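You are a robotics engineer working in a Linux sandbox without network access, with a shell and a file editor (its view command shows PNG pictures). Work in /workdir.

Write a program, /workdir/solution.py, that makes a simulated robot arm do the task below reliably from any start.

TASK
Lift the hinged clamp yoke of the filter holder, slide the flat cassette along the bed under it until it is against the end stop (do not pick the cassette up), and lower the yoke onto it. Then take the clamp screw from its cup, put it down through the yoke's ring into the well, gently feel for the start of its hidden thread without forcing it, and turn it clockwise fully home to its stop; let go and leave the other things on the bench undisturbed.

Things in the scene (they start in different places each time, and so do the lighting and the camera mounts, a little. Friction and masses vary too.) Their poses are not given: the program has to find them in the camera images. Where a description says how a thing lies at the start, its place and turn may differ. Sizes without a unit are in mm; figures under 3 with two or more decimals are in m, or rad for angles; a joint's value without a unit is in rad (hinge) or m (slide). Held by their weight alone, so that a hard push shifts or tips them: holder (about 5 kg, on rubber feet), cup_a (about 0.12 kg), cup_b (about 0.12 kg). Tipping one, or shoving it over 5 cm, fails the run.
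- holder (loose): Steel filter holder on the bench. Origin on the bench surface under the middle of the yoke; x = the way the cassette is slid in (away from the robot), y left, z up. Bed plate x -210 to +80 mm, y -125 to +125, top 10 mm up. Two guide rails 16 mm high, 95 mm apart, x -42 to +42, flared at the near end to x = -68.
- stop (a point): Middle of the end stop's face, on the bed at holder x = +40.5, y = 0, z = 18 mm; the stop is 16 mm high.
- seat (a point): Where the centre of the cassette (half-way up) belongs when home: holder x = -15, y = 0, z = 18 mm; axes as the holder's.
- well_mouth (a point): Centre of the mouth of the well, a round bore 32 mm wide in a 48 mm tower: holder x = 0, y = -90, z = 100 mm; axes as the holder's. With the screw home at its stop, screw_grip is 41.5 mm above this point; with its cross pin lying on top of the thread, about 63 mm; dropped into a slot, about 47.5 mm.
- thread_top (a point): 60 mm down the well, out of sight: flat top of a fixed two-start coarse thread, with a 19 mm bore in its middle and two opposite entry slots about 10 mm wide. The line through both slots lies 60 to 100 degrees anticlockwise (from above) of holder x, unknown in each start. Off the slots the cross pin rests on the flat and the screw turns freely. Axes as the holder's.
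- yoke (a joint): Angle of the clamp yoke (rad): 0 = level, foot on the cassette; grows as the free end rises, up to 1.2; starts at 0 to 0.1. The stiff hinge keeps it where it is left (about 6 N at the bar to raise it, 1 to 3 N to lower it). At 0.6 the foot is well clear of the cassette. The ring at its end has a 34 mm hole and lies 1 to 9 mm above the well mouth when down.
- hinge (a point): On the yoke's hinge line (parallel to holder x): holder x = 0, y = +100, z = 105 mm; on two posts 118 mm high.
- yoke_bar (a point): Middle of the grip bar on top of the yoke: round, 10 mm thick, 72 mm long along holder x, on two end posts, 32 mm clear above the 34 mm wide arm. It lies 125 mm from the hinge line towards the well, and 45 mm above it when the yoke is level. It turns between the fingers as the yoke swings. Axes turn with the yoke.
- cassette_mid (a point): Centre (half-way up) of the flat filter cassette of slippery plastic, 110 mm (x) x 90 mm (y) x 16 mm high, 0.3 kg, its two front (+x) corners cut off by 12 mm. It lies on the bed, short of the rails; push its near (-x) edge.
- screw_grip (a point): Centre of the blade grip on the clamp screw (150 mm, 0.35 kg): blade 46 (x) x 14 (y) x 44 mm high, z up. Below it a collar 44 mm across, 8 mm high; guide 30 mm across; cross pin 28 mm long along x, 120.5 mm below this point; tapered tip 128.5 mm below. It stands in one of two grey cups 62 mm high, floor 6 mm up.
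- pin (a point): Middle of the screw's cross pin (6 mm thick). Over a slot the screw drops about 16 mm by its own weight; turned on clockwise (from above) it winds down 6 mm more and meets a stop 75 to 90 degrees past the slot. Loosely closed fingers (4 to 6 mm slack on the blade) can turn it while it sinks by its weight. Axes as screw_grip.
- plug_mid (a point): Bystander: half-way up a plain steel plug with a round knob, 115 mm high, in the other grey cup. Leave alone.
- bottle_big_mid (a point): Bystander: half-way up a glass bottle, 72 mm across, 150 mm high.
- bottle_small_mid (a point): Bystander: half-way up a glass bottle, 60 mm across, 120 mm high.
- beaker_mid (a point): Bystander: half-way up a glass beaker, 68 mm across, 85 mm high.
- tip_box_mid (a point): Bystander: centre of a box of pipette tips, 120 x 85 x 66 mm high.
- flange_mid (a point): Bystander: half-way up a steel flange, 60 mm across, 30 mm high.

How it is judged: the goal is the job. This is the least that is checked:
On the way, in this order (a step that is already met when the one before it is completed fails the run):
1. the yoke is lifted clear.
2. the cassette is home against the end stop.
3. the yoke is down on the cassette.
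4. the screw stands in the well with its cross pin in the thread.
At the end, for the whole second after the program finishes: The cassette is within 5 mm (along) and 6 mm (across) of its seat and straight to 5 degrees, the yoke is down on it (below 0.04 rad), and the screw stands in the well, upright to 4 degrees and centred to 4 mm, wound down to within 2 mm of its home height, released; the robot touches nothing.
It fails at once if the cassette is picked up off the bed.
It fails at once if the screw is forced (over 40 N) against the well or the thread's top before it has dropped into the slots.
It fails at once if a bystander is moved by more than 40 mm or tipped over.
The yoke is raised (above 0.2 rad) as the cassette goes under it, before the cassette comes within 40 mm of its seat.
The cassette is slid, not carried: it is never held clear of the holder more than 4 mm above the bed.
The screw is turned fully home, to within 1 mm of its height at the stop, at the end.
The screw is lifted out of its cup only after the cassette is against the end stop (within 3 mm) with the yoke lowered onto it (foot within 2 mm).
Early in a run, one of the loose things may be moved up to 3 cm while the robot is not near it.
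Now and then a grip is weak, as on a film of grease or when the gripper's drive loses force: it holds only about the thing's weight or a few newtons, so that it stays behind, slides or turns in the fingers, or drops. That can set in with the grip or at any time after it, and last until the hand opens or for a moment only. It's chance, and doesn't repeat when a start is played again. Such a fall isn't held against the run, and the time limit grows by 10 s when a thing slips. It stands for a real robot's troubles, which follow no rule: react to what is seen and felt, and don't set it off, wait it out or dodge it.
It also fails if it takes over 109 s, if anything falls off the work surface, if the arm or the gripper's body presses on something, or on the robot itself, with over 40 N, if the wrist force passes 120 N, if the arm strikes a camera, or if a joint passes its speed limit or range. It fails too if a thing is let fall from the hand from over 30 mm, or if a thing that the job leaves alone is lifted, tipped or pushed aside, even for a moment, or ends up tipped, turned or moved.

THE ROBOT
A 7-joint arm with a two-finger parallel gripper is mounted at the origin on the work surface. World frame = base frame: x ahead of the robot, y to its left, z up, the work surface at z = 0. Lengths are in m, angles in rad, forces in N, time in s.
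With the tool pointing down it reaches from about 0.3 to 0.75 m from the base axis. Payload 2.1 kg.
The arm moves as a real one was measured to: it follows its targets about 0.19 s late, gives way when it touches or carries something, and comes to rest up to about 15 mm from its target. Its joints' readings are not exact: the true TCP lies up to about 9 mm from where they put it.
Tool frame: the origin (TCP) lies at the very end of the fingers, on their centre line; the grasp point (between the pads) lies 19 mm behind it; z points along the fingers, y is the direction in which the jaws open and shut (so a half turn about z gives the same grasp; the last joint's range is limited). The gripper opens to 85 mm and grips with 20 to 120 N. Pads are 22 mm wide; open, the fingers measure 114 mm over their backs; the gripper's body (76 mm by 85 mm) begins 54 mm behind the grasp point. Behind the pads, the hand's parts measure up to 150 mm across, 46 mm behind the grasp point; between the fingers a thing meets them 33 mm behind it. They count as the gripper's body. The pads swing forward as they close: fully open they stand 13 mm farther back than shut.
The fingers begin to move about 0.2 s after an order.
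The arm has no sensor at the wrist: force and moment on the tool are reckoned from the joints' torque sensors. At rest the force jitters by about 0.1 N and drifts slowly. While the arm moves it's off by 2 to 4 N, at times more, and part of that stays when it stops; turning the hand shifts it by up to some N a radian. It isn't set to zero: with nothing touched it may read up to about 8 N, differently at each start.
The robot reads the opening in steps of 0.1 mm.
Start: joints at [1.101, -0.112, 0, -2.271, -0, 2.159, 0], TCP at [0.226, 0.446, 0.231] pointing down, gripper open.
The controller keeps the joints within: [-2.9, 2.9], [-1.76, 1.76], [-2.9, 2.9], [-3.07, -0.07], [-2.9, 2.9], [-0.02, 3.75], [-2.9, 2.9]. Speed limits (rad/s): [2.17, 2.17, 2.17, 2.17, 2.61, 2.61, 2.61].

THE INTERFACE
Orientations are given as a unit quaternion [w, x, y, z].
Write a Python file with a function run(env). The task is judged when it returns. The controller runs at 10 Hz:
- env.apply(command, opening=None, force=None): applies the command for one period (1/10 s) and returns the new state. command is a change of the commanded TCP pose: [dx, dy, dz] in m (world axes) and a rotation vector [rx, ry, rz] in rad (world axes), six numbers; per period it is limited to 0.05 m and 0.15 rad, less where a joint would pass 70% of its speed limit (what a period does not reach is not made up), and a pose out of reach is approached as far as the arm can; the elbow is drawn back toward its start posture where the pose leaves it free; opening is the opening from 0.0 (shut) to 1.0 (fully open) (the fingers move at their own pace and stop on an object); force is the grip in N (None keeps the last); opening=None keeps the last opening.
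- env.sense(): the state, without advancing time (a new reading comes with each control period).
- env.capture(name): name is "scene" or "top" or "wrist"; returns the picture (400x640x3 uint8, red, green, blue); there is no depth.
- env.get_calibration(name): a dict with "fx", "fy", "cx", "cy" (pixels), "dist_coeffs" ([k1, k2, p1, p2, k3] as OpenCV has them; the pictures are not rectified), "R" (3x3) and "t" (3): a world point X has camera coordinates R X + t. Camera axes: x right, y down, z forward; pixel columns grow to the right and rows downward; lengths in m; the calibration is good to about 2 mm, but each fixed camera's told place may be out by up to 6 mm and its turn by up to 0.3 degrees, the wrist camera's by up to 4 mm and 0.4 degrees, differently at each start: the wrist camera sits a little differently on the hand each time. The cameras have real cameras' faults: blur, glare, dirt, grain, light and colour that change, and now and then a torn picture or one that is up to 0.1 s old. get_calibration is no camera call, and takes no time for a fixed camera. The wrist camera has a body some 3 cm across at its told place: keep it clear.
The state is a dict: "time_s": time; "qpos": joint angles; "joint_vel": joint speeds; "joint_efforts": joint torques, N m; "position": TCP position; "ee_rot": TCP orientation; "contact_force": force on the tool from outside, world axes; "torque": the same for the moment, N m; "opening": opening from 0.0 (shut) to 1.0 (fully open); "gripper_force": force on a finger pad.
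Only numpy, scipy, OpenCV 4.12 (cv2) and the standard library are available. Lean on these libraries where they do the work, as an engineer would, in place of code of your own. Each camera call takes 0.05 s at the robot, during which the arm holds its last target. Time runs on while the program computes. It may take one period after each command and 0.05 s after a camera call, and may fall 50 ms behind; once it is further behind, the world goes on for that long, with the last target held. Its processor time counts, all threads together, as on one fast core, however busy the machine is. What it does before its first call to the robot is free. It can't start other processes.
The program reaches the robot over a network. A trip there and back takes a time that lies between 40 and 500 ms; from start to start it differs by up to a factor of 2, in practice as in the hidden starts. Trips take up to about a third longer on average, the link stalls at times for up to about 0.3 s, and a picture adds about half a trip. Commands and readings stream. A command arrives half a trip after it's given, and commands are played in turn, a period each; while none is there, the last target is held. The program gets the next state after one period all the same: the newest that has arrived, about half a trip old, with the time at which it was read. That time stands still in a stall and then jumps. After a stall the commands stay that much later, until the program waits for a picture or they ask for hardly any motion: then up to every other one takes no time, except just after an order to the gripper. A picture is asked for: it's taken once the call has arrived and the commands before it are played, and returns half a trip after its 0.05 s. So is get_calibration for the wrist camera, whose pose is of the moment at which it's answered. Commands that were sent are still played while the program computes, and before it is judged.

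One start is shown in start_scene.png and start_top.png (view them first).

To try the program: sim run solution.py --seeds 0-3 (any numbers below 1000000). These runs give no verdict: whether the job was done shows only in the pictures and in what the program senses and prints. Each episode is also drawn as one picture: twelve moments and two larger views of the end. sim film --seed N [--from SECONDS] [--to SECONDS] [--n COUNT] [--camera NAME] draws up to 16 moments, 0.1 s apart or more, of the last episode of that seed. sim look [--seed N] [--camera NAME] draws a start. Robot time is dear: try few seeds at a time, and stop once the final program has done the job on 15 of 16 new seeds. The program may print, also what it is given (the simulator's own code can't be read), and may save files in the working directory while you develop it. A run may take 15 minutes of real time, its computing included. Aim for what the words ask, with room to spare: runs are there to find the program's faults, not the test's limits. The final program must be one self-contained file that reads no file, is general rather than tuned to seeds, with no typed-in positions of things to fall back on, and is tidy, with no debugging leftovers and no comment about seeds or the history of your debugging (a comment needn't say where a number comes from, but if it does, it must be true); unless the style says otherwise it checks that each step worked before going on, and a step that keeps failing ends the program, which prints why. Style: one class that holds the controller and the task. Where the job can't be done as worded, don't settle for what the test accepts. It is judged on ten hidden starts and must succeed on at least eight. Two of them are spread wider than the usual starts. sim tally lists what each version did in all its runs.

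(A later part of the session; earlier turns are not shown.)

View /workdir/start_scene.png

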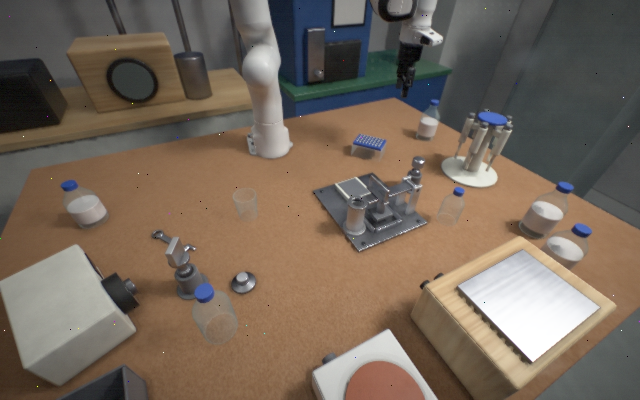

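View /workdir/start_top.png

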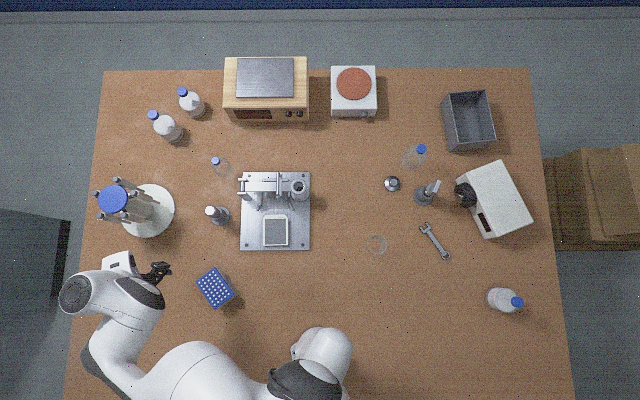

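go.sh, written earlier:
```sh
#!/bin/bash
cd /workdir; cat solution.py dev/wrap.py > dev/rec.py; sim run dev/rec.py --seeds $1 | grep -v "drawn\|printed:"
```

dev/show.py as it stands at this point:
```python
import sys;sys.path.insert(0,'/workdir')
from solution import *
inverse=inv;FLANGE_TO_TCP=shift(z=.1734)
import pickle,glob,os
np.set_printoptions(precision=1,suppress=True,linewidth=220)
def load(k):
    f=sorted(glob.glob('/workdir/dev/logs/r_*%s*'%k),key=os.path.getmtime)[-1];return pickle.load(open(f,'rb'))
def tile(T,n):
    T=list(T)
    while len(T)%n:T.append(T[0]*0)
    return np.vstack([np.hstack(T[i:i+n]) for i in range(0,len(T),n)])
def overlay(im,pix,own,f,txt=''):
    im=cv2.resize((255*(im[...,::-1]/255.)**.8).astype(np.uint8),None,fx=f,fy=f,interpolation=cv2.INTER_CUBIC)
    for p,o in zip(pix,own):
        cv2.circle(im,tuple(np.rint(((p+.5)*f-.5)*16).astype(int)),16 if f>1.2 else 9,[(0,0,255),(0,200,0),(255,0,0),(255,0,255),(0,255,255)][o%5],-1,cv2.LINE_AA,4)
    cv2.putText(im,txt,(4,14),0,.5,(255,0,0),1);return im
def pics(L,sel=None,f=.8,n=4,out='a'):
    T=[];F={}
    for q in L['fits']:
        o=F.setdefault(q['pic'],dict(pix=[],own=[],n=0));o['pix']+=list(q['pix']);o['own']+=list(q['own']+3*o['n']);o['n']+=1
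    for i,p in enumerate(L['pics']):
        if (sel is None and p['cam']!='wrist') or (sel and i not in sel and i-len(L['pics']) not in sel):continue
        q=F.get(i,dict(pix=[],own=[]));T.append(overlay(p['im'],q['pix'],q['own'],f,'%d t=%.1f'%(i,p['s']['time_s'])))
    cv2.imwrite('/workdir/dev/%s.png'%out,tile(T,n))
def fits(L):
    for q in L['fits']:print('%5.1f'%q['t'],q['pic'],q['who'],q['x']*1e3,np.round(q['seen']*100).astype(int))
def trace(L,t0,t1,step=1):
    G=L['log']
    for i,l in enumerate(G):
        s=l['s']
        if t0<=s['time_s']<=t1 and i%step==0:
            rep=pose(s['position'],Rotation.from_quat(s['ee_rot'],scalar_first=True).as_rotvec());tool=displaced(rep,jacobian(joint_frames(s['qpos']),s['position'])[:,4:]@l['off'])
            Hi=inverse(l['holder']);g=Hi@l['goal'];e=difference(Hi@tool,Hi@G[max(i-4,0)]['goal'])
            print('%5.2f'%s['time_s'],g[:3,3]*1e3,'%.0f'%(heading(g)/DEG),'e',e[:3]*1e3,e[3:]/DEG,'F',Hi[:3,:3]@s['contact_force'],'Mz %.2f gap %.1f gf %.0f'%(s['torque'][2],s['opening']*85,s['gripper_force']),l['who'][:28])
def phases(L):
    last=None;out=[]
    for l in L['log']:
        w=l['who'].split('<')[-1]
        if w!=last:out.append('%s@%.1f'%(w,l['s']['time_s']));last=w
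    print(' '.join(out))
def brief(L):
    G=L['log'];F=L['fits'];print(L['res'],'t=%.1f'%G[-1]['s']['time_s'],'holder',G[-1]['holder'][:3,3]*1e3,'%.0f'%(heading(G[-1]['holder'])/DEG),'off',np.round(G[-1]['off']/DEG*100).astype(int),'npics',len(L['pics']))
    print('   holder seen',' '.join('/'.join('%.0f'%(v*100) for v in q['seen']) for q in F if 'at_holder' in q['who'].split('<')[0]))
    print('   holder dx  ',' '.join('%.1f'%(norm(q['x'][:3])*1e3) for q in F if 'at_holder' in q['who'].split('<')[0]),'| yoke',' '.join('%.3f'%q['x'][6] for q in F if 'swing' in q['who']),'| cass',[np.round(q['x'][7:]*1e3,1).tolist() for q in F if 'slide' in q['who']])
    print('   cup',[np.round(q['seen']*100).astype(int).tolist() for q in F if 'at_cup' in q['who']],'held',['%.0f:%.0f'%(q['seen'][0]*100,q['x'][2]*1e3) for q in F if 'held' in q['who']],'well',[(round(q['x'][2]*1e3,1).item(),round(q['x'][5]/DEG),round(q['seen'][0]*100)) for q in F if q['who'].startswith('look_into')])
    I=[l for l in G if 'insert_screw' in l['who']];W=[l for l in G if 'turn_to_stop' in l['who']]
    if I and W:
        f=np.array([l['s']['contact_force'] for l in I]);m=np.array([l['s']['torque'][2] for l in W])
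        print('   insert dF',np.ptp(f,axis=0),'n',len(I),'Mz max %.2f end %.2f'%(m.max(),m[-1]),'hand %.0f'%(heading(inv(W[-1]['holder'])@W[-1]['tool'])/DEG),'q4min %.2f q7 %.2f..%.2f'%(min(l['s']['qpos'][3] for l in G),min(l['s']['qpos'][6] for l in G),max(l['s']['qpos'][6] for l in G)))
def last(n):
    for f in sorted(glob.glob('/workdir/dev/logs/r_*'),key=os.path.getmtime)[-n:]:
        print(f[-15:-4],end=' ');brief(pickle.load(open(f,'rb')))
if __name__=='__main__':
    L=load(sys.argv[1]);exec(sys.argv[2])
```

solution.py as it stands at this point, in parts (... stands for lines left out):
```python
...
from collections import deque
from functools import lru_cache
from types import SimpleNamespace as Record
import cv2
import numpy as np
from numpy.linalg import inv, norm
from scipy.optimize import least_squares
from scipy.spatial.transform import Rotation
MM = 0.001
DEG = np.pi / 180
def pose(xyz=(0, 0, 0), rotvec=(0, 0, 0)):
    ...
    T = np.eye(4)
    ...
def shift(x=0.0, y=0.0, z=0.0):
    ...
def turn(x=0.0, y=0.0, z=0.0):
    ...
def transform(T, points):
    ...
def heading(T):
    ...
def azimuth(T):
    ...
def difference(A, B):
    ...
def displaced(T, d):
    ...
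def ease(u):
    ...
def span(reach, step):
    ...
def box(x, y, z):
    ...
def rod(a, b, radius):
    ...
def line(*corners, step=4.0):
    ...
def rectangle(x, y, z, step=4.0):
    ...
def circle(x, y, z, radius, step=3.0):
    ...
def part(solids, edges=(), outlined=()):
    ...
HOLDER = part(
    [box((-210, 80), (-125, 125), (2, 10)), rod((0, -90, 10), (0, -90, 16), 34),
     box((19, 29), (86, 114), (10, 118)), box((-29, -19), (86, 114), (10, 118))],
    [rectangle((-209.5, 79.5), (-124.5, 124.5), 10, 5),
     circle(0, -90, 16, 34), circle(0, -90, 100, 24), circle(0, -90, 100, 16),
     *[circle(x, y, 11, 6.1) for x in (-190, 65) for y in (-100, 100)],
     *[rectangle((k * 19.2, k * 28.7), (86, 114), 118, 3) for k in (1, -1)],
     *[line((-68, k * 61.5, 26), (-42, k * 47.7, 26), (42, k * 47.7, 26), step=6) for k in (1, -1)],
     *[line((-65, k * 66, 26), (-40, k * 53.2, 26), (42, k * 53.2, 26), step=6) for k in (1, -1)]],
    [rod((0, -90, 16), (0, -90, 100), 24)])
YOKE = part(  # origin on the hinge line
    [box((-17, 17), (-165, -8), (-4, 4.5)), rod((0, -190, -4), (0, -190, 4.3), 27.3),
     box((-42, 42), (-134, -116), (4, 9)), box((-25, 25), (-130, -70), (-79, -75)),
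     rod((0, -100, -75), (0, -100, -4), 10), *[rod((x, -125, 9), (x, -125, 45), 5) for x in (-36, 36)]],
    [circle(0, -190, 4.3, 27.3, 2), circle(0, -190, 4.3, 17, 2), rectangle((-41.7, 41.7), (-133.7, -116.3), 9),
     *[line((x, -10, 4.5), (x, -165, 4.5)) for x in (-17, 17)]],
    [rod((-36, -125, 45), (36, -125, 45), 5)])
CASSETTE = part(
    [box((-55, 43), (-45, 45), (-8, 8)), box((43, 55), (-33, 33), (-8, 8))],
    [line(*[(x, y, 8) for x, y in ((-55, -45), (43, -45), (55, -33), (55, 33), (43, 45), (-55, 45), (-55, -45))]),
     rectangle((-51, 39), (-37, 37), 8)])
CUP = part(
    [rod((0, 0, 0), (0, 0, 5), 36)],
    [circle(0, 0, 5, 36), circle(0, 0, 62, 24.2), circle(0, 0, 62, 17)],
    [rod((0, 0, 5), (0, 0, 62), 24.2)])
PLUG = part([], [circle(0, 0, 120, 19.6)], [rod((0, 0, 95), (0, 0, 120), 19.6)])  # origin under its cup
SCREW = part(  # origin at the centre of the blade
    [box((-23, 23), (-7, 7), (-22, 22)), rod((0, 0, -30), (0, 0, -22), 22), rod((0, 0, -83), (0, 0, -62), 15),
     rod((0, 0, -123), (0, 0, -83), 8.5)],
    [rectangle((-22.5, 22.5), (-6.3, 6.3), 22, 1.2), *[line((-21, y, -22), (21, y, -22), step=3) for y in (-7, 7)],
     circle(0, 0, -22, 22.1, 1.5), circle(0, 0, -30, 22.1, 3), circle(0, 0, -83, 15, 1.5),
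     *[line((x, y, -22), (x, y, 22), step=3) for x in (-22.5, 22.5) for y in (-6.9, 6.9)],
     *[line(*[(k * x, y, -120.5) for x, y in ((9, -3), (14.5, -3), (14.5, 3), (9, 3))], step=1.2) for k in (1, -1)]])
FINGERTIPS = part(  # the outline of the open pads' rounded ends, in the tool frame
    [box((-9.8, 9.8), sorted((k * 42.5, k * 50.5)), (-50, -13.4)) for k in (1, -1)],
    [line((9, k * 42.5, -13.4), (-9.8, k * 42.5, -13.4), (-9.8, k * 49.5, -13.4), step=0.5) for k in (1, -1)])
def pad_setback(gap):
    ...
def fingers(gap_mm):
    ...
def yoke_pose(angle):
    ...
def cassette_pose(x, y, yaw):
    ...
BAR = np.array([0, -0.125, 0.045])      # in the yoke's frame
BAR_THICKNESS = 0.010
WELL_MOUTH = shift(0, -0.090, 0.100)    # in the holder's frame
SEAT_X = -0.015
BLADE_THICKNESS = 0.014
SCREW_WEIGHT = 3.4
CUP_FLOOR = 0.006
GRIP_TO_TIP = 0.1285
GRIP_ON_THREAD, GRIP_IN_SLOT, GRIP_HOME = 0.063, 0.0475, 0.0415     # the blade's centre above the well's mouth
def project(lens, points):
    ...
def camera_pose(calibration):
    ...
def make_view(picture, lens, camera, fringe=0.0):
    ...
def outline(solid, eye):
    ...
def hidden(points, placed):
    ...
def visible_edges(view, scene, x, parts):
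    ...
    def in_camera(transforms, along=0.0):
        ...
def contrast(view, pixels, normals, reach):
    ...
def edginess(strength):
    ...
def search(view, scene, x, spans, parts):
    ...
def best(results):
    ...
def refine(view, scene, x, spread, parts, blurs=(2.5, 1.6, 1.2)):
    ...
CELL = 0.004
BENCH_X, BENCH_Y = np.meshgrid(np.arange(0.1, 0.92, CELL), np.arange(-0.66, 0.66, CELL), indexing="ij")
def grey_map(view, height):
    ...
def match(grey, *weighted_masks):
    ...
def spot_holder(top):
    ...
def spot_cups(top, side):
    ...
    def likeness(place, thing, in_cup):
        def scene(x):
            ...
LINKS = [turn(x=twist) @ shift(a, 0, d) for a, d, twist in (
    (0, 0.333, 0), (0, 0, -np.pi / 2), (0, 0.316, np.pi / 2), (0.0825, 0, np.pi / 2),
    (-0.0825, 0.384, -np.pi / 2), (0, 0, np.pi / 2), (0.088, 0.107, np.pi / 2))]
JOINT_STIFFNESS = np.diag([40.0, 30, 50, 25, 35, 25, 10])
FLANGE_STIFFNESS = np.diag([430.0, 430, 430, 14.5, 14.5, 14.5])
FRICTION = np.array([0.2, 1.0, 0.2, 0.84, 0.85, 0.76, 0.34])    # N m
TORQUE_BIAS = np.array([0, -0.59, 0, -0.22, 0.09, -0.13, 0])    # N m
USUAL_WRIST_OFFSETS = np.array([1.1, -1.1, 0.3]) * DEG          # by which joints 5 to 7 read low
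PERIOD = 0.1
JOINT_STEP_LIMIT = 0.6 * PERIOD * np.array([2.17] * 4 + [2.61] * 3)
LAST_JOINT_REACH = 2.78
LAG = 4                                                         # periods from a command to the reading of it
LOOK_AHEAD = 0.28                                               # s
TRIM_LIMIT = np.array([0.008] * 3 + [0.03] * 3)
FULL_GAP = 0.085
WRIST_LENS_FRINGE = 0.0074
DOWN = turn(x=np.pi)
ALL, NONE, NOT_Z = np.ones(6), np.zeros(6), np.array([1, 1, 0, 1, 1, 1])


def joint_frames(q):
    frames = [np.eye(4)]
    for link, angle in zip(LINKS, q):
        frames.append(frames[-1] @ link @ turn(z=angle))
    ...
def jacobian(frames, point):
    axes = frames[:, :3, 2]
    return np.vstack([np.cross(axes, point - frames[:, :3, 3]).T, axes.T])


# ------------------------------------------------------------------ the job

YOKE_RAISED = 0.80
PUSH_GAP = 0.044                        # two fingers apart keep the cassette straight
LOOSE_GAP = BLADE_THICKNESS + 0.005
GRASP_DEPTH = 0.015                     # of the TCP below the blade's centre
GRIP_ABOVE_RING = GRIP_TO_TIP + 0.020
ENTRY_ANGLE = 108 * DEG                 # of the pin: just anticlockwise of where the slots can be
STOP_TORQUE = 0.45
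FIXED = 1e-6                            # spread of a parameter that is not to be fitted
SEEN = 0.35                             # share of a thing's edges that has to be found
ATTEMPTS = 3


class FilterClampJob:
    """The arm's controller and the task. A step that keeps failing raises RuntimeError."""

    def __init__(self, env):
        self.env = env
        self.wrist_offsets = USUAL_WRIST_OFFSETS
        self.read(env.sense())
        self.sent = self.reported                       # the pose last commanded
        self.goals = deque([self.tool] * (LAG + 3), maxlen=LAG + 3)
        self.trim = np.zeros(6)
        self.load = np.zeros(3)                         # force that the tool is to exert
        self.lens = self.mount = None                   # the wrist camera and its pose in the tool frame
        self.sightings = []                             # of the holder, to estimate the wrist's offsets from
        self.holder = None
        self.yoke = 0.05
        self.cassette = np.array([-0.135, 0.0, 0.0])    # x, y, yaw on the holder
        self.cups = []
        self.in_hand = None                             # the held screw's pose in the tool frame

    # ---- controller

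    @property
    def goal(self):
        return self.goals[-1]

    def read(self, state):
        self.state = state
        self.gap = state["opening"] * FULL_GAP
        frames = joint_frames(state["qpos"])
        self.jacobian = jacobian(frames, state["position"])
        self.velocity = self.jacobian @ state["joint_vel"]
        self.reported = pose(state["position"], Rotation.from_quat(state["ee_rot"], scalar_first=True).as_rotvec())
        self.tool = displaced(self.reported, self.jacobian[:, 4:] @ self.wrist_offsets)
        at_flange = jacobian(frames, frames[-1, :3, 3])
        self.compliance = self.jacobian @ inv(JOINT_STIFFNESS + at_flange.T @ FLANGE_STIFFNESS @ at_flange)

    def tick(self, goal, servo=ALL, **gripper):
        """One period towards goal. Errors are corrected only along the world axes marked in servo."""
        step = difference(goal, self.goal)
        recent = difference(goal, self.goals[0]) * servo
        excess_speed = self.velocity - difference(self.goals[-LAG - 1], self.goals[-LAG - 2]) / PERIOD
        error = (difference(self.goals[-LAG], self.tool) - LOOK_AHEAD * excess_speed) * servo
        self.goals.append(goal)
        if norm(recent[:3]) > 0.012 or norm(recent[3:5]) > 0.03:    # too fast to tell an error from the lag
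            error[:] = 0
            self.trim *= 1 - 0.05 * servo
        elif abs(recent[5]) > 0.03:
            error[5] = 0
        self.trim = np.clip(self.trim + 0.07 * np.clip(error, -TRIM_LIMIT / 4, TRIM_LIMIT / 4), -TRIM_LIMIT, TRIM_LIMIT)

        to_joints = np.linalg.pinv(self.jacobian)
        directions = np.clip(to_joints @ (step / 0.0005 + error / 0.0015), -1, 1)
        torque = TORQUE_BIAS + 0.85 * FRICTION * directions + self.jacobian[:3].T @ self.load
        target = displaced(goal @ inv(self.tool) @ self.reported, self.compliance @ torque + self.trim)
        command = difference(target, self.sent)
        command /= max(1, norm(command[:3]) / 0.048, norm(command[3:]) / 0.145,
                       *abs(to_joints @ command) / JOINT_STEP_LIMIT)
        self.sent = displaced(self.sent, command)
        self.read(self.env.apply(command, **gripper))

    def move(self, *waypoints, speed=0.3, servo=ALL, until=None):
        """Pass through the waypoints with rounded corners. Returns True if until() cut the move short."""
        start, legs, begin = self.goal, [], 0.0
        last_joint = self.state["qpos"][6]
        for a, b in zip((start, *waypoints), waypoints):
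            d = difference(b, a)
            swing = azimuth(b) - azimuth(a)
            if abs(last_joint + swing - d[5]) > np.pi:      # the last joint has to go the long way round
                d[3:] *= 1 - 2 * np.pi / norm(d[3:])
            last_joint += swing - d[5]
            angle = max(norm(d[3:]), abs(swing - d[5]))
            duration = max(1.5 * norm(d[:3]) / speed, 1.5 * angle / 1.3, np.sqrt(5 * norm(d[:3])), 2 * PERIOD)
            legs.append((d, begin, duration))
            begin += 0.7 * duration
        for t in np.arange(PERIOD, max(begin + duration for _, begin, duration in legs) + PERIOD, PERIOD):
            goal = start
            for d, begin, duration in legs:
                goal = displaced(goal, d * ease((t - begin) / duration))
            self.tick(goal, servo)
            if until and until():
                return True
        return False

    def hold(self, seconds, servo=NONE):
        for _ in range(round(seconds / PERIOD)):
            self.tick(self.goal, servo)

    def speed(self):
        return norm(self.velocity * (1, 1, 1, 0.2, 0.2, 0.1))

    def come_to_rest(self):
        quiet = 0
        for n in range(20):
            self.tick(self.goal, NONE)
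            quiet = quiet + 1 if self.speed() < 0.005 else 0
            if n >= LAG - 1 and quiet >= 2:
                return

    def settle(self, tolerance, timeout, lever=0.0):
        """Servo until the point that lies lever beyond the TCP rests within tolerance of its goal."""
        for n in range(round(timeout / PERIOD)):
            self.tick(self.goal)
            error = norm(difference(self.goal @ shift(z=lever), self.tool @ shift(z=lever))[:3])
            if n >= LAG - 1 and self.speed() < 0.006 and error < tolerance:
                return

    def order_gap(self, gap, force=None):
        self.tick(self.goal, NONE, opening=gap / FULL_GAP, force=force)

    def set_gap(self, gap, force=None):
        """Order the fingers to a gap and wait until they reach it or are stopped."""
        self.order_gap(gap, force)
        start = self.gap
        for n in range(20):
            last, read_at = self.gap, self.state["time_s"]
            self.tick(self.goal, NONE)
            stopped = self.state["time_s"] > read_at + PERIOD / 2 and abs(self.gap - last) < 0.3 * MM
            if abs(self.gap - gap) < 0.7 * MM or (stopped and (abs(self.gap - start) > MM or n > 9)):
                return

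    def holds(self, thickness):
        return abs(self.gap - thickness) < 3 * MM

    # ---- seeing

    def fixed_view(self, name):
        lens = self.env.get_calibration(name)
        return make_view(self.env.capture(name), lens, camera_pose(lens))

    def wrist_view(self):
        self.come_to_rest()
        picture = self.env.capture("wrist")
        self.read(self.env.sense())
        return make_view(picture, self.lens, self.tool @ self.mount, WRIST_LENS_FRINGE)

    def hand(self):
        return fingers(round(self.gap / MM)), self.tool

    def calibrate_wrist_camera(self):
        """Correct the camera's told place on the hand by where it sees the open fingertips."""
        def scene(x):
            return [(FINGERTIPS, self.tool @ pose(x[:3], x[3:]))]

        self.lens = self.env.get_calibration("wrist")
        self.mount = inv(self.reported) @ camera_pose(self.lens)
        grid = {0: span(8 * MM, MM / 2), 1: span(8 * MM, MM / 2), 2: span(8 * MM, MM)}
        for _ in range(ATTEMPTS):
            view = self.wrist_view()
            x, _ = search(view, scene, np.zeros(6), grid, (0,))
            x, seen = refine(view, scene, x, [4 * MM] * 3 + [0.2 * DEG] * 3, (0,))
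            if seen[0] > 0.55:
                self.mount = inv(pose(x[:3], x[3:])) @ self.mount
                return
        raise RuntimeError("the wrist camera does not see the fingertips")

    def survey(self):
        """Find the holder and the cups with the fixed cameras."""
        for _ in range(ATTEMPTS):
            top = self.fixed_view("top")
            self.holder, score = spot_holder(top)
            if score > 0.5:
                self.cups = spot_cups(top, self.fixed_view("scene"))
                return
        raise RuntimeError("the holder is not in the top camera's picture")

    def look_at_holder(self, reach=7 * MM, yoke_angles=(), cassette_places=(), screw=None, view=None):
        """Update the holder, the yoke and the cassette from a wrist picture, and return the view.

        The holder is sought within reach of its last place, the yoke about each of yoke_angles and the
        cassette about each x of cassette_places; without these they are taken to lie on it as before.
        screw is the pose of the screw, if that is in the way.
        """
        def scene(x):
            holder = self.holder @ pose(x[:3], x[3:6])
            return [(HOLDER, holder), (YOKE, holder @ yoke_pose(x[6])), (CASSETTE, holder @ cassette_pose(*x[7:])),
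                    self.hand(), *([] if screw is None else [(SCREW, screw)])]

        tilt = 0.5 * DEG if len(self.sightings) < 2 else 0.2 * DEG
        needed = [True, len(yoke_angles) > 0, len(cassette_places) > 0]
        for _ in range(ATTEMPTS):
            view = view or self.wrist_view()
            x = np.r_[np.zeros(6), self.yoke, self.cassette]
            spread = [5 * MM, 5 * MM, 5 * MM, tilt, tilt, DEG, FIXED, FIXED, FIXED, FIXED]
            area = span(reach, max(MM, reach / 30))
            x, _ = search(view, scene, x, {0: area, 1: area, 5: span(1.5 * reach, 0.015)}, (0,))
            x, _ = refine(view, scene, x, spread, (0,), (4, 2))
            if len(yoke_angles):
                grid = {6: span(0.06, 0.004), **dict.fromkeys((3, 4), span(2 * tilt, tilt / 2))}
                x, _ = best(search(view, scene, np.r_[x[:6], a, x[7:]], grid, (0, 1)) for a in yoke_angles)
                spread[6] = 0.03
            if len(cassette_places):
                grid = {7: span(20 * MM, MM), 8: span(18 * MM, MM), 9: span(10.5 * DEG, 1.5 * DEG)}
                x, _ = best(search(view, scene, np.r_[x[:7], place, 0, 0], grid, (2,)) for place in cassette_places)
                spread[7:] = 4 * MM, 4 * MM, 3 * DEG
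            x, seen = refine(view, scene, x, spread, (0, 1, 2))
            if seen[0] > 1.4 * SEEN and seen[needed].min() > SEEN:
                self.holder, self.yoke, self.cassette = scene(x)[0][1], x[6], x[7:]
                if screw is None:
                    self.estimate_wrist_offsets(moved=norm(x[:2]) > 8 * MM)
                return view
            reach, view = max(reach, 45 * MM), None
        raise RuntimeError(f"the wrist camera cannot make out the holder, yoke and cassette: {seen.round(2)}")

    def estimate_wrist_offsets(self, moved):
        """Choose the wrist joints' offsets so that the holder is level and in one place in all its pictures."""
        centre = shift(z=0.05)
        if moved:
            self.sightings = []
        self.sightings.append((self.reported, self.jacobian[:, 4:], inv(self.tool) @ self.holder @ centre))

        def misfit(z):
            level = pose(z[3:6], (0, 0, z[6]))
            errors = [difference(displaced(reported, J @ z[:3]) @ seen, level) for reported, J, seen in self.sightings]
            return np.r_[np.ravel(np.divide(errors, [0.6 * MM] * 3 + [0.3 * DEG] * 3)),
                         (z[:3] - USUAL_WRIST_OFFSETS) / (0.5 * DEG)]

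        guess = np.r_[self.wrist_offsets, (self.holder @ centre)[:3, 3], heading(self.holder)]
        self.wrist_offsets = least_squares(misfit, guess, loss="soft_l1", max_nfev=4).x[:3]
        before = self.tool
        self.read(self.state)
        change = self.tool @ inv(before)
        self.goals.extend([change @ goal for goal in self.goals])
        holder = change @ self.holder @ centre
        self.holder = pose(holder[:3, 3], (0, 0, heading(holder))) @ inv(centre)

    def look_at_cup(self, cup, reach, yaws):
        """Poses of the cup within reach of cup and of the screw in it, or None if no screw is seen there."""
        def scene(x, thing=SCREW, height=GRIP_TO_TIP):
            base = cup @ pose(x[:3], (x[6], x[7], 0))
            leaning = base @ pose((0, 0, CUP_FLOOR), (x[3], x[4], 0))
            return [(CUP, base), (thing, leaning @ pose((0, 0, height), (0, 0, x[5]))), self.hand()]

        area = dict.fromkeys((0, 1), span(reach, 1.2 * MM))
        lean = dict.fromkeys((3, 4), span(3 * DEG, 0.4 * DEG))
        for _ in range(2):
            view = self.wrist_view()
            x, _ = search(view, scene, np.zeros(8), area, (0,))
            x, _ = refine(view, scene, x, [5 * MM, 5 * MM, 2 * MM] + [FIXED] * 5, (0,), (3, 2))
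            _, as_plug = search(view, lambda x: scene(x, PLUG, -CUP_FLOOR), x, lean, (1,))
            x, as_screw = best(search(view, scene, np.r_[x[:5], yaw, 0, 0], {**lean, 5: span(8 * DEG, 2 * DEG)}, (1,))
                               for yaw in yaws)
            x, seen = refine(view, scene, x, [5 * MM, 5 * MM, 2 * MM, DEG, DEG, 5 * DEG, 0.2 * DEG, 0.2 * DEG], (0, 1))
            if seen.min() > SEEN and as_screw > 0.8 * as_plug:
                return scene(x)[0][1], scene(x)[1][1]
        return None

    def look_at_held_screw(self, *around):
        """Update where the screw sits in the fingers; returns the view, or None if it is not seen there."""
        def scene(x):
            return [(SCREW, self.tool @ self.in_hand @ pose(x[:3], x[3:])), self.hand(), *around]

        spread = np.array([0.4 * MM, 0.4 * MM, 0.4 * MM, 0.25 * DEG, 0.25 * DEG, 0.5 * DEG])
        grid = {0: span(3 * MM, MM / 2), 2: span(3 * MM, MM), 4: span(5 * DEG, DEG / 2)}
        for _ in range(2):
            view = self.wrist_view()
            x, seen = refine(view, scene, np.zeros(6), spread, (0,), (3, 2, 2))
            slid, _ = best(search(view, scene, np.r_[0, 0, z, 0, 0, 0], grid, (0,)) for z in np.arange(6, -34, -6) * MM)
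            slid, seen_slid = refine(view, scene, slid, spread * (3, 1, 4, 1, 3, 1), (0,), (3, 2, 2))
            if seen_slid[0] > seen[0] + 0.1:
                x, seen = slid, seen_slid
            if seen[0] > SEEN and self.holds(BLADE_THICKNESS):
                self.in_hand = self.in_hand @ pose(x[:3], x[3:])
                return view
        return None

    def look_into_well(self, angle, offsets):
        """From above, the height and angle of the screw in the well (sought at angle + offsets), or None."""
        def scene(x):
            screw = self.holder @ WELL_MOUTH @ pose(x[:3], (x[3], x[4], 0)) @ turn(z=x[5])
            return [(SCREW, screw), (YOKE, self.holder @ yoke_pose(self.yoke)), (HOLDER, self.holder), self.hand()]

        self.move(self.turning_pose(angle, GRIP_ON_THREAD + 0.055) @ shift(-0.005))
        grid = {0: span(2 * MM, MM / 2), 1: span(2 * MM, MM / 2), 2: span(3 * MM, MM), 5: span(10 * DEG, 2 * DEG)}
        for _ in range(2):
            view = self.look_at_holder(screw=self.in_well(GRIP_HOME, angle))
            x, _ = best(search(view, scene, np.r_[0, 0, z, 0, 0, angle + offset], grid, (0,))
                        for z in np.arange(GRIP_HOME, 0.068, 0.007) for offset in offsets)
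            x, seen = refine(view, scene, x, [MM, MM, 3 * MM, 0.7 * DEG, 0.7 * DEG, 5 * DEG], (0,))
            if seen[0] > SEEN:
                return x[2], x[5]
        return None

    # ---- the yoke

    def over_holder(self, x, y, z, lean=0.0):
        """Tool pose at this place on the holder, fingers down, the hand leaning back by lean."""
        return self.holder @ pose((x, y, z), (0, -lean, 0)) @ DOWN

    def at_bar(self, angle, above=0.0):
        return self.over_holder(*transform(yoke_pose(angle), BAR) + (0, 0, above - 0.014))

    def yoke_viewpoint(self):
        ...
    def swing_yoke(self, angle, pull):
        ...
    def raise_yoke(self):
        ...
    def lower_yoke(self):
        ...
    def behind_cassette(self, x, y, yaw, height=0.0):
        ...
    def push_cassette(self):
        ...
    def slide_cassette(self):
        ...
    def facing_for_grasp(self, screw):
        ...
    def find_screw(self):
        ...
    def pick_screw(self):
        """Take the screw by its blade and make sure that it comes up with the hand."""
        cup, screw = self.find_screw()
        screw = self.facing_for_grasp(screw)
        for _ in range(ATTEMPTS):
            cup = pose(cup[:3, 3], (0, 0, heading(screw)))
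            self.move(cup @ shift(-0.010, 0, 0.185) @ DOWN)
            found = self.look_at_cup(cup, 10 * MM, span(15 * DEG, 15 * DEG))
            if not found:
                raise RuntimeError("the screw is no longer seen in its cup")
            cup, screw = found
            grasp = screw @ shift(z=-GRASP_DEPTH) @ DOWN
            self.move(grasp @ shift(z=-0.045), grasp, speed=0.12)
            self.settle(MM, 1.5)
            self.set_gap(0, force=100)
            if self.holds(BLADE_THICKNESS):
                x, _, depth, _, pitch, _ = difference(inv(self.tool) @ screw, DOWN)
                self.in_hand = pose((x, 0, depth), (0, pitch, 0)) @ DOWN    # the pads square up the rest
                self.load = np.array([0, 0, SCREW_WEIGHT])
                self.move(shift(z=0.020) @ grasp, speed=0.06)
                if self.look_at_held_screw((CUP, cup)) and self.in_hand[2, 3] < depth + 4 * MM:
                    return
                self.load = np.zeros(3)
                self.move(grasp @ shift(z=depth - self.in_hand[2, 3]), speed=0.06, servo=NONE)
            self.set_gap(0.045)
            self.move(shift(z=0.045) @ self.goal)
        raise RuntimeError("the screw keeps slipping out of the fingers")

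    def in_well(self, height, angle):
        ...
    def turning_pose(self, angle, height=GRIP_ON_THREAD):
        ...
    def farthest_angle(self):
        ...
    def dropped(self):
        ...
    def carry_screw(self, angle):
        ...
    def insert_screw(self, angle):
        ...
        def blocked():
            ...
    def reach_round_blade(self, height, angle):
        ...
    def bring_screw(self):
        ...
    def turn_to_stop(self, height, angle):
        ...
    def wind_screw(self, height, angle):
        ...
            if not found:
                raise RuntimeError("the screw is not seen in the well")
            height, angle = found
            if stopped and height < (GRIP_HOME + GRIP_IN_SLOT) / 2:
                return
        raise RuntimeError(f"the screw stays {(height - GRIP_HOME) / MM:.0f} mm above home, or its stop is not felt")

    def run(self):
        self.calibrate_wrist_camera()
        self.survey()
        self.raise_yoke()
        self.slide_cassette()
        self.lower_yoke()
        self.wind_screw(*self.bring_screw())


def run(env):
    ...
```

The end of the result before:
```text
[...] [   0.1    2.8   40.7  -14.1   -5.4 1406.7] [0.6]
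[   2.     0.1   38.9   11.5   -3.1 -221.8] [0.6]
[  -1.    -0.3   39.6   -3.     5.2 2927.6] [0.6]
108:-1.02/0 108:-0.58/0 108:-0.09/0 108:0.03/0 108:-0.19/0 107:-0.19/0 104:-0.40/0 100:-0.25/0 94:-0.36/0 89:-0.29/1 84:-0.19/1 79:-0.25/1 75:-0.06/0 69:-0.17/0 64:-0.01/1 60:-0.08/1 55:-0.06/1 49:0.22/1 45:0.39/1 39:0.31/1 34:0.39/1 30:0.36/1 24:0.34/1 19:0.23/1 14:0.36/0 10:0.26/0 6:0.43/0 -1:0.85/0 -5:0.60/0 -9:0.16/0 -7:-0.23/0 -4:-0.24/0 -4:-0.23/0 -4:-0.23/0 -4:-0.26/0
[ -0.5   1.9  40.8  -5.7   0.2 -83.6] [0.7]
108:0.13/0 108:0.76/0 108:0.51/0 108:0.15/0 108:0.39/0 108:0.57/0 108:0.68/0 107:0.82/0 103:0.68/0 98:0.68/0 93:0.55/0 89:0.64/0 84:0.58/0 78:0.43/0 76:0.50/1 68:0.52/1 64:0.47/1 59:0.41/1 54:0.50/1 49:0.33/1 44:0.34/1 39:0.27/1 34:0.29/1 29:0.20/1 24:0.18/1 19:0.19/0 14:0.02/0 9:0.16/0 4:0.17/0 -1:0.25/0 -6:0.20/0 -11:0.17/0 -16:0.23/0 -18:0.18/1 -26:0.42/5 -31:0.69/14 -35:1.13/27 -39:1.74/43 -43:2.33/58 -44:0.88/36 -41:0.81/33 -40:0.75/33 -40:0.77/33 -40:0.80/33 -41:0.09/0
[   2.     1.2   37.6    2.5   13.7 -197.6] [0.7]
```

```bash
cd /workdir && python3 dev/show.py 4120 'last(13)' | head -26; for k in 4111 6032 0348 2958; do python3 dev/show.py $k 'print(sum("pick_screw" in l["who"] for l in L["log"]))'; done
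```

```text
221362_1711 OK t=62.9 holder [584.1 -37.6   1.3] 2 off [ 140 -101] npics 14
   holder seen 83/74/92/0 75/78/84/0 65/61/90/0 86/0/90/0 66/55/91/0 79/71/88/0 80/70/69/0/0 77/57/84/0/0
   holder dx   9.4 1.3 2.5 3.3 1.8 1.5 4.6 5.7 | yoke  | cass [[-133.1, -5.6, -76.1], [-15.5, 2.1, 5.7]]
   cup [[75, 76, 0], [69, 59, 0]] held ['52:-1', '51:-1', '52:1', '49:0'] well []
221504_4111 OK t=64.2 holder [664.  -40.6   0.4] -8 off [ 90 -95] npics 14
   holder seen 77/59/92/0 75/61/79/0 73/60/89/0 85/0/93/0 74/58/92/0 83/66/92/0 78/65/66/0/0 71/50/87/0/0
   holder dx   11.6 1.4 2.0 2.9 1.2 0.3 4.1 3.9 | yoke  | cass [[-140.4, -7.1, 32.0], [-14.7, -1.1, -4.1]]
   cup [[67, 69, 0], [67, 56, 0]] held ['47:0', '38:5', '54:0', '53:0'] well []
221505_6032 OK t=62.8 holder [620.4  49.3   0.5] -8 off [  -2 -161] npics 14
   holder seen 76/37/93/0 74/44/88/0 70/50/90/0 85/0/83/0 69/58/92/0 85/44/77/0 82/52/76/0/0 87/26/87/0/0
   holder dx   18.8 4.6 5.6 9.7 8.6 4.9 3.5 5.4 | yoke  | cass [[-124.3, -4.5, 7.1], [-15.0, -0.1, -2.0]]
   cup [[54, 69, 0], [53, 68, 0]] held ['40:-0', '47:-0', '42:1', '49:1'] well []
221508_0348 OK t=63.6 holder [555.6 124.   -0.1] 9 off [  96 -125] npics 14
   holder seen 81/71/93/0 84/70/88/0 72/54/90/0 84/0/90/0 73/44/91/0 84/74/77/0 81/67/67/0/0 84/60/87/0/0
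   holder dx   27.0 2.6 4.5 4.9 3.4 1.9 3.7 4.0 | yoke  | cass [[-124.3, -1.5, -95.8], [-15.4, 2.2, 1.2]]
   cup [[72, 65, 0], [72, 66, 0]] held ['49:-0', '44:-3', '46:-0', '46:1'] well []
221529_2958 OK t=69.0 holder [553.3 -42.6   1.8] -10 off [ 128 -116] npics 16
   holder seen 75/75/78/0 70/63/66/0 67/48/54/0 87/0/77/0 70/42/67/0 80/69/73/0 85/69/48/0/0 68/43/58/0/0
   holder dx   11.3 2.5 3.6 3.1 2.2 2.7 5.4 6.1 | yoke  | cass [[-129.5, 3.8, 83.2], [-16.0, -0.9, -4.0]]
   cup [[61, 63, 0], [63, 66, 0], [57, 61, 0]] held ['22:0', '46:-30', '45:0', '46:-2', '42:0', '38:-2'] well []
222000_5396 OK t=64.1 holder [565.6  43.5   0.2] 6 off [  86 -111   45] npics 14
   holder seen 88/61/91 84/57/83 78/61/89 86/0/86 75/60/93 85/74/94 89/69/80 86/61/90
   holder dx   3.1 0.8 0.8 0.9 0.9 0.6 1.0 1.1 | yoke 0.767 0.004 | cass [[-134.1, -2.3, -2.9], [-14.8, -1.3, 0.6]]
   cup [[77, 77], [76, 68]] held ['72:0', '77:-3', '68:0', '69:-3'] well [(37.6, -11, 69)]
   insert dF [3.3 4.2 8.6] n 58 Mz max 2.00 end 1.14 hand -40 q4min -2.87 q7 -2.08..0.58
222006_4120 Stopped: the screw is not seen in the well t=66.1 holder [ 615.  -140.1   -0.4] -3 off [  96 -119   36] npics 17
73
74
80
143
```

```bash
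cd /workdir && python3 dev/show.py 2958 '
for l in L["log"]:
  s=l["s"]
  if "pick_screw" in l["who"] and s["opening"]*85<30: print("%.2f"%s["time_s"],"z %.1f gap %.1f gf %.1f"%(s["position"][2]*1e3,s["opening"]*85,s["gripper_force"]),s["contact_force"],l["who"][:30])
' | head -70; sim --help; sim run --help
```

```text
41.03 z 119.5 gap 26.8 gf 0.0 [ 5.  -5.4 -3.3] set_gap<pick_screw
41.13 z 119.6 gap 12.9 gf 96.5 [ 7.4 -4.6 -1.4] set_gap<pick_screw
41.23 z 119.8 gap 12.9 gf 97.5 [ 5.9 -6.4 -3.6] set_gap<pick_screw
41.34 z 119.7 gap 12.9 gf 97.6 [ 6.7 -6.1 -4.6] move<pick_screw
41.44 z 119.6 gap 13.9 gf 7.7 [ 6.2 -6.  -4.2] move<pick_screw
41.53 z 119.7 gap 13.9 gf 6.7 [ 5.8 -6.1 -4.9] move<pick_screw
41.63 z 121.3 gap 13.9 gf 6.7 [ 4.8 -6.8 -5.8] move<pick_screw
41.71 z 124.6 gap 13.9 gf 6.2 [ 4.5 -6.1 -6.2] settle<pick_screw
41.83 z 133.0 gap 13.9 gf 7.1 [ 4.9 -7.9 -5.5] settle<pick_screw
41.93 z 139.1 gap 14.0 gf 6.8 [ 5.2 -8.5 -4.8] settle<pick_screw
42.00 z 141.1 gap 14.1 gf 6.8 [ 5.2 -8.  -4.5] settle<pick_screw
42.12 z 141.8 gap 14.1 gf 6.7 [ 4.8 -7.7 -6.3] settle<pick_screw
42.61 z 141.8 gap 14.1 gf 6.7 [ 4.8 -8.  -6.2] move<pick_screw
42.68 z 141.8 gap 14.1 gf 6.7 [ 4.9 -8.  -6.2] move<pick_screw
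42.82 z 142.0 gap 14.1 gf 5.7 [ 5.2 -6.8 -6.3] move<pick_screw
42.91 z 144.0 gap 14.1 gf 2.7 [ 5.7 -7.1 -6.6] set_gap<pick_screw
43.00 z 148.0 gap 13.9 gf 6.3 [ 4.9 -6.7 -5.2] set_gap<pick_screw
43.10 z 151.6 gap 13.8 gf 6.6 [ 4.8 -7.9 -4.4] set_gap<pick_screw
43.19 z 151.9 gap 15.2 gf 0.0 [ 6.1 -6.9 -4.3] set_gap<pick_screw
43.29 z 151.8 gap 29.5 gf 0.0 [ 6.  -6.7 -4.2] set_gap<pick_screw
47.93 z 119.2 gap 19.3 gf 0.0 [ 5.9 -7.1 -3.7] set_gap<pick_screw
48.05 z 119.5 gap 12.9 gf 97.3 [ 6.3 -7.3 -4.6] set_gap<pick_screw
48.14 z 119.5 gap 12.9 gf 97.3 [ 6.  -7.3 -4.7] set_gap<pick_screw
48.25 z 119.5 gap 12.9 gf 97.3 [ 6.1 -7.3 -4.6] move<pick_screw
48.35 z 119.5 gap 12.9 gf 97.3 [ 6.  -7.3 -4.7] move<pick_screw
48.45 z 119.5 gap 12.9 gf 97.3 [ 6.1 -7.3 -4.6] move<pick_screw
48.53 z 119.7 gap 12.9 gf 97.2 [ 5.6 -7.6 -8.1] move<pick_screw
48.65 z 122.1 gap 12.9 gf 97.2 [ 5.7 -6.1 -9.4] settle<pick_screw
48.74 z 126.7 gap 12.9 gf 97.2 [ 6.4 -4.8 -7.7] settle<pick_screw
48.86 z 133.6 gap 12.9 gf 97.3 [ 5.6 -6.1 -6.4] settle<pick_screw
48.95 z 136.8 gap 12.9 gf 97.3 [ 6.5 -5.8 -8.3] settle<pick_screw
49.02 z 137.4 gap 12.9 gf 97.3 [ 5.3 -6.  -7.7] settle<pick_screw
usage: sim [-h] {run,look,film,tally} ...

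positional arguments:
  {run,look,film,tally}

options:
  -h, --help            show this help message and exit
usage: sim run [-h] [--seeds SEEDS] [--film] program

positional arguments:
  program

options:
  -h, --help     show this help message and exit
  --seeds SEEDS
  --film
```

```bash
cd /workdir && cp solution.py dev/v8.py && python3 - <<'EOF'
s=open('solution.py').read()
def rep(a,b):
    global s
    assert s.count(a)==1,(s.count(a),a)
    s=s.replace(a,b)
rep("""            begin += 0.7 * duration
""","""            begin += duration * (1 - min(0.3, np.sqrt(CORNER / (3 * norm(d[:3]) + 1e-9))))
""")
rep("""FULL_GAP = 0.085
""","""CORNER = 0.020                                                  # how far from a waypoint a path may turn off
FULL_GAP = 0.085
""")
rep("""ENTRY_ANGLE = 108 * DEG                 # of the pin: just anticlockwise of where the slots can be
STOP_TORQUE = 0.45
""","""ROOM_TO_SLIDE = 0.035                   # under the carried screw, should it slide in the fingers
ENTRY_ANGLE = 108 * DEG                 # of the pin: just anticlockwise of where the slots can be
HOME_ANGLES = (-38 * DEG, 33 * DEG)     # where the stop can be, with a margin
GRIP_FORCE = 100
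STOP_FORCE = 15                         # on a pad, when the screw is turned against its stop
""")
rep("""FIXED = 1e-6 ""","""FIXED = 1e-6 """)
a=s.index("    def look_at_held_screw");b=s.index("    # ---- the yoke")
s=s[:a]+'''    def look_at_held_screw(self, *around):
        """Update where the screw sits in the fingers; returns the view, or None if it is not seen there."""
        def scene(x):
            return [(SCREW, self.tool @ self.in_hand @ pose(x[:3], x[3:])), self.hand(), *around]

        spread = np.array([0.4 * MM, 0.4 * MM, 0.4 * MM, 0.25 * DEG, 0.25 * DEG, 0.5 * DEG])
        grid = {0: span(5 * MM, MM / 2), 2: span(3 * MM, MM), 4: span(5 * DEG, DEG / 2)}
        for pitches in ([0], span(20 * DEG, 10 * DEG)):
            view = self.wrist_view()
            if not self.holds(BLADE_THICKNESS):
                return None
            x, seen = refine(view, scene, np.zeros(6), spread, (0,), (3, 2, 2))
            slid, _ = best(search(view, scene, np.r_[0, 0, z, 0, pitch, 0], grid, (0,))
                           for z in np.arange(6, -34, -6) * MM for pitch in pitches)
            slid, seen_slid = refine(view, scene, slid, spread * (3, 1, 4, 1, 3, 1), (0,), (3, 2, 2))
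            if seen_slid[0] > seen[0] + 0.1:
                x, seen = slid, seen_slid
            if seen[0] > WELL_SEEN:
                self.in_hand = self.in_hand @ pose(x[:3], x[3:])
                return view
        return None

    def look_into_well(self, angle, offsets):
        """From above, the height and angle of the screw in the well (sought at angle + offsets), or None."""
        def scene(x):
            screw = self.holder @ WELL_MOUTH @ pose(x[:3], (x[3], x[4], 0)) @ turn(z=x[5])
            return [(SCREW, screw), (YOKE, self.holder @ yoke_pose(self.yoke)), (HOLDER, self.holder), self.hand()]

        self.move(self.turning_pose(angle, 0.055) @ shift(-0.005))
        grid = {0: span(2 * MM, MM / 2), 1: span(2 * MM, MM / 2), 2: span(3 * MM, MM), 5: span(10 * DEG, 2 * DEG)}
        for _ in range(2):
            view = self.look_at_holder(screw=self.in_well(GRIP_HOME, angle))
            x, _ = best(search(view, scene, np.r_[0, 0, z, 0, 0, angle + offset], grid, (0,))
                        for z in np.arange(GRIP_HOME, 0.068, 0.007) for offset in offsets)
            x, seen = refine(view, scene, x, [MM, MM, 3 * MM, 0.7 * DEG, 0.7 * DEG, 5 * DEG], (0,))
            if seen[0] > WELL_SEEN:
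                return x[2], x[5]
        return None

'''+s[b:]
rep("""SEEN = 0.35                             # share of a thing's edges that has to be found
""","""SEEN, WELL_SEEN = 0.35, 0.48            # share of a thing's edges that has to be found
""")
rep("seen[0] > 1.4 * SEEN and","seen[0] > WELL_SEEN and")
a=s.index("            self.set_gap(0, force=100)");b=s.index("    def run(self):")
s=s[:a]+'''            self.set_gap(0, force=GRIP_FORCE)
            if self.holds(BLADE_THICKNESS):
                x, _, depth, _, pitch, _ = difference(inv(self.tool) @ screw, DOWN)
                self.in_hand = pose((x, 0, depth), (0, pitch, 0)) @ DOWN    # the pads square up the rest
                self.load = np.array([0, 0, SCREW_WEIGHT])
                self.move(shift(z=0.020) @ grasp, speed=0.06)
                if self.look_at_held_screw((CUP, cup)) and self.in_hand[2, 3] < depth + 4 * MM and not self.slipping():
                    return
                self.load = np.zeros(3)
                self.move(grasp @ shift(z=depth - self.in_hand[2, 3]), speed=0.06, servo=NONE)
                self.come_to_rest()
            self.set_gap(0.045)
            self.move(shift(z=0.045) @ self.goal)
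        raise RuntimeError("the screw keeps slipping out of the fingers")

    def in_well(self, height, angle):
        """Pose of the screw on the well's axis, its blade's centre this high above the mouth."""
        return self.holder @ WELL_MOUTH @ pose((0, 0, height), (0, 0, angle))

    def turning_pose(self, angle, above=0.0):
        return self.in_well(GRIP_ON_THREAD - GRASP_DEPTH + above, angle) @ DOWN

    def farthest_angle(self):
        """The most anticlockwise angle on the holder that the hand can take at the well."""
        return azimuth(self.holder @ WELL_MOUTH) + LAST_JOINT_REACH - heading(self.holder)

    def dropped(self):
        return not self.holds(BLADE_THICKNESS)

    def slipping(self):
        return self.state["gripper_force"] < GRIP_FORCE / 2

    def carry_screw(self, angle):
        """Bring the screw over the other things to above the ring. Returns whether it is still held."""
        to_tool = inv(self.in_hand)
        over_bar = self.in_well(GRIP_TO_TIP + 0.065 + ROOM_TO_SLIDE, angle) @ to_tool
        return not self.move(shift(z=0.050) @ self.goal, shift(z=over_bar[2, 3] - self.goal[2, 3]) @ self.goal, over_bar,
                             self.in_well(GRIP_ABOVE_RING + ROOM_TO_SLIDE, angle) @ to_tool, until=self.dropped)

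    def insert_screw(self, angle):
        """Put the screw down the well until its pin lies on the thread. Returns whether it is still held."""
        def blocked():
            return self.state["contact_force"][2] - hanging > 7.0 or self.dropped()

        for _ in range(ATTEMPTS):
            view = self.look_at_held_screw()
            if self.dropped():
                return False
            if not view:
                raise RuntimeError("the screw cannot be made out in the fingers")
            self.look_at_holder(screw=self.tool @ self.in_hand, view=view)
            to_tool = inv(self.in_hand)
            self.move(self.in_well(GRIP_ABOVE_RING - 0.004, angle) @ to_tool, speed=0.08)
            self.settle(MM, 1.5, lever=0.11)
            hanging = self.state["contact_force"][2]
            for height, servo in ((0.100, NOT_Z), (GRIP_ON_THREAD - 0.003, NONE)):
                if self.move(self.in_well(height, angle) @ to_tool, speed=0.05, servo=servo, until=blocked):
                    break
            self.hold(0.5)
            if self.dropped():
                return False
            if (inv(self.holder @ WELL_MOUTH) @ self.tool @ self.in_hand)[2, 3] < GRIP_ON_THREAD + 0.005:
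                return True
            self.move(self.in_well(GRIP_ABOVE_RING + 0.010, angle) @ to_tool, speed=0.1, servo=NONE)
        raise RuntimeError("the screw does not go down the well")

    def reach_round_blade(self, angle):
        """Put the open fingers round the blade of the screw in the well; returns the hand's angle."""
        farthest = min(self.farthest_angle(), HOME_ANGLES[0] + np.pi)
        angle = farthest - (farthest - angle) % np.pi
        self.move(self.turning_pose(angle, 0.055))
        self.move(self.turning_pose(angle), speed=0.1)
        return angle

    def bring_screw(self):
        """Get the screw from its cup into the well, with the fingers round it; returns the hand's angle."""
        for _ in range(ATTEMPTS):
            self.pick_screw()
            angle = min(ENTRY_ANGLE, self.farthest_angle())
            placed = self.carry_screw(angle) and self.insert_screw(angle)
            self.load = np.zeros(3)
            if placed:
                return angle
            self.set_gap(0.036)
            if norm(difference(self.tool, self.holder @ WELL_MOUTH)[:2]) < 0.05:
                found = self.look_into_well(angle, span(80 * DEG, 20 * DEG))
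                if found:
                    return self.reach_round_blade(found[1])
        raise RuntimeError("the screw keeps falling out of the fingers")

    def turn_to_stop(self, angle):
        """Turn the screw clockwise with loose fingers, so that it can sink, until it presses firmly on the pads.

        Returns the hand's angle and whether that resistance was felt.
        """
        self.set_gap(LOOSE_GAP, force=GRIP_FORCE)
        self.move(self.turning_pose(angle))
        self.settle(MM, 1.0)
        resisted = 0
        while resisted < 6 and self.state["qpos"][6] < 2.3 and self.gap < LOOSE_GAP + 5 * MM:
            pad_force = self.state["gripper_force"]
            resisted = resisted + 1 if pad_force > STOP_FORCE else 0
            step = 1.7 * DEG if may_be_home(angle + BLADE_PLAY) else 2.5 * DEG
            angle -= step * max(0, 1 - pad_force / (1.5 * STOP_FORCE))
            self.tick(self.turning_pose(angle), NOT_YAW)
        return angle, resisted == 6

    def wind_screw(self, angle):
        """Feel for the slots, wind the screw home, let go and check its height and angle."""
        for attempt in range(ATTEMPTS):
            if attempt:
                angle = self.reach_round_blade(angle)
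            angle, stopped = self.turn_to_stop(angle)
            self.set_gap(0.038)
            self.move(self.turning_pose(angle, 0.030), speed=0.15)
            found = self.look_into_well(angle + BLADE_PLAY, span(20 * DEG if stopped else 80 * DEG, 20 * DEG))
            if not found:
                raise RuntimeError("the screw is not seen in the well")
            height, angle = found
            if stopped and height < GRIP_IN_SLOT and may_be_home(angle):
                return
        raise RuntimeError(f"the screw does not reach its stop: it stands {height / MM:.0f} mm above the well's mouth")

'''+s[b:]
rep("self.wind_screw(*self.bring_screw())","self.wind_screw(self.bring_screw())")
rep("""ATTEMPTS = 3

""","""ATTEMPTS = 3


def may_be_home(angle):
    return (angle - HOME_ANGLES[0]) % np.pi < HOME_ANGLES[1] - HOME_ANGLES[0]

""")
rep("""GRASP_DEPTH = 0.015 ""","""BLADE_PLAY = 20 * DEG                   # by which the blade trails the loose fingers
GRASP_DEPTH = 0.015 """)
rep("ALL, NONE, NOT_Z = np.ones(6), np.zeros(6), np.array([1, 1, 0, 1, 1, 1])","ALL, NONE, NOT_Z, NOT_YAW = np.ones(6), np.zeros(6), 1 - np.eye(6)[2], 1 - np.eye(6)[5]")
open('solution.py','w').write(s)
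d=open('dev/show.py').read()
d=d.replace("m=np.array([l['s']['torque'][2] for l in W])","m=np.array([l['s']['gripper_force'] for l in W])").replace("'Mz max %.2f end %.2f'","'pad max %.0f end %.0f'")
d=d.replace("def last(n):","""    C=[l for l in G if 'carry_screw' in l['who'] or 'insert_screw' in l['who'] or ('swing_yoke' in l['who'] and norm(l['load'])>0)]
    weak=[l['s']['time_s'] for l in C if l['s']['gripper_force']<(15 if 'swing' in l['who'] else 50)]
    if weak:print('   WEAK %.1f..%.1f'%(weak[0],weak[-1]),len(weak))
def last(n):""")
open('dev/show.py','w').write(d)
EOF
dev/go.sh 6,9,12,13; python3 dev/show.py 4120 'last(4)'
```

```text
seed 6: ran (78.63 s, 2.23 s of it while the program computed)
  peaks (forces smoothed over 0.04 s; joint_speed as a share of its limit): {'wrist_N': 8.93, 'joint_speed': 0.5}
    OK /workdir/dev/logs/r_222557_4120.pkl t=77.0
seed 9: ran (71.14 s, 2.03 s of it while the program computed)
  peaks (forces smoothed over 0.04 s; joint_speed as a share of its limit): {'wrist_N': 6.52, 'joint_speed': 0.51}
    OK /workdir/dev/logs/r_222540_0117.pkl t=69.5
seed 12: ran (69.75 s, 2.06 s of it while the program computed)
  peaks (forces smoothed over 0.04 s; joint_speed as a share of its limit): {'wrist_N': 7.37, 'joint_speed': 0.41}
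    OK /workdir/dev/logs/r_222540_3282.pkl t=68.1
seed 13: ran (76.22 s, 2.09 s of it while the program computed)
  peaks (forces smoothed over 0.04 s; joint_speed as a share of its limit): {'wrist_N': 7.32, 'joint_speed': 0.4}
    OK /workdir/dev/logs/r_222568_1416.pkl t=74.6
4 run
222540_3282 OK t=67.7 holder [604.8  98.1  -1. ] -7 off [ 125 -100   16] npics 14
   holder seen 77/75/92 77/73/84 73/64/90 87/0/95 74/69/92 76/76/92 86/59/66 76/56/82
   holder dx   5.6 0.6 0.9 1.0 0.6 0.9 1.2 1.3 | yoke 0.765 0.005 | cass [[-128.2, -6.2, 69.1], [-14.7, -1.7, 2.7]]
   cup [[77, 85], [75, 78]] held ['76:0', '77:3', '63:0', '68:0'] well [(39.8, -20, 64)]
   insert dF [4.  3.3 7.2] n 59 pad max 98 end 28 hand -44 q4min -2.68 q7 -1.75..0.93
222540_0117 OK t=69.0 holder [674.  -85.6  -0.6] 6 off [ 96 -81  30] npics 14
   holder seen 83/72/91 77/71/88 77/60/90 84/0/93 73/63/91 83/73/87 84/81/63 80/62/87
   holder dx   8.3 0.4 0.8 1.3 1.0 0.3 2.0 2.0 | yoke 0.767 0.004 | cass [[-123.7, 6.9, -12.8], [-15.0, 1.3, 3.9]]
   cup [[77, 77], [75, 68]] held ['67:-0', '70:-1', '65:0', '66:1'] well [(38.9, 8, 65)]
   insert dF [3.9 4.2 3.7] n 61 pad max 97 end 31 hand -17 q4min -2.46 q7 -2.24..1.00
222557_4120 OK t=76.7 holder [ 614.5 -139.4    0.7] -3 off [  94 -119   40] npics 16
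   holder seen 84/69/91 73/61/88 71/56/89 88/0/81 70/58/92 81/63/83 88/79/74 80/51/83
   holder dx   3.6 0.5 0.7 1.7 0.9 1.0 1.4 1.3 | yoke 0.787 0.004 | cass [[-127.4, -2.9, -77.0], [-14.8, 2.2, 2.2]]
   cup [[64, 62], [65, 65], [61, 56]] held ['59:0', '71:-8', '67:0', '74:-3', '61:0', '60:8'] well [(35.9, -3, 53)]
   insert dF [3.1 3.8 3.5] n 62 pad max 98 end 31 hand -29 q4min -2.63 q7 -2.26..0.58
222568_1416 OK t=74.1 holder [595.6  45.4  -0.7] -5 off [ 85 -80  54] npics 16
   holder seen 86/77/85 83/74/79 77/57/89 89/0/93 73/58/93 84/75/89 82/76/65 79/74/67
   holder dx   7.6 0.7 0.6 1.2 0.8 0.4 2.9 2.7 | yoke 0.753 0.002 | cass [[-129.8, -8.0, 97.1], [-14.5, -2.4, -3.5]]
   cup [[76, 77], [70, 72], [71, 70]] held ['26:-0', '79:-26', '78:-0', '77:-0', '73:0', '71:2'] well [(39.4, 10, 65)]
   insert dF [3.8 2.7 4.1] n 61 pad max 97 end 32 hand -16 q4min -2.76 q7 -1.86..0.35
```

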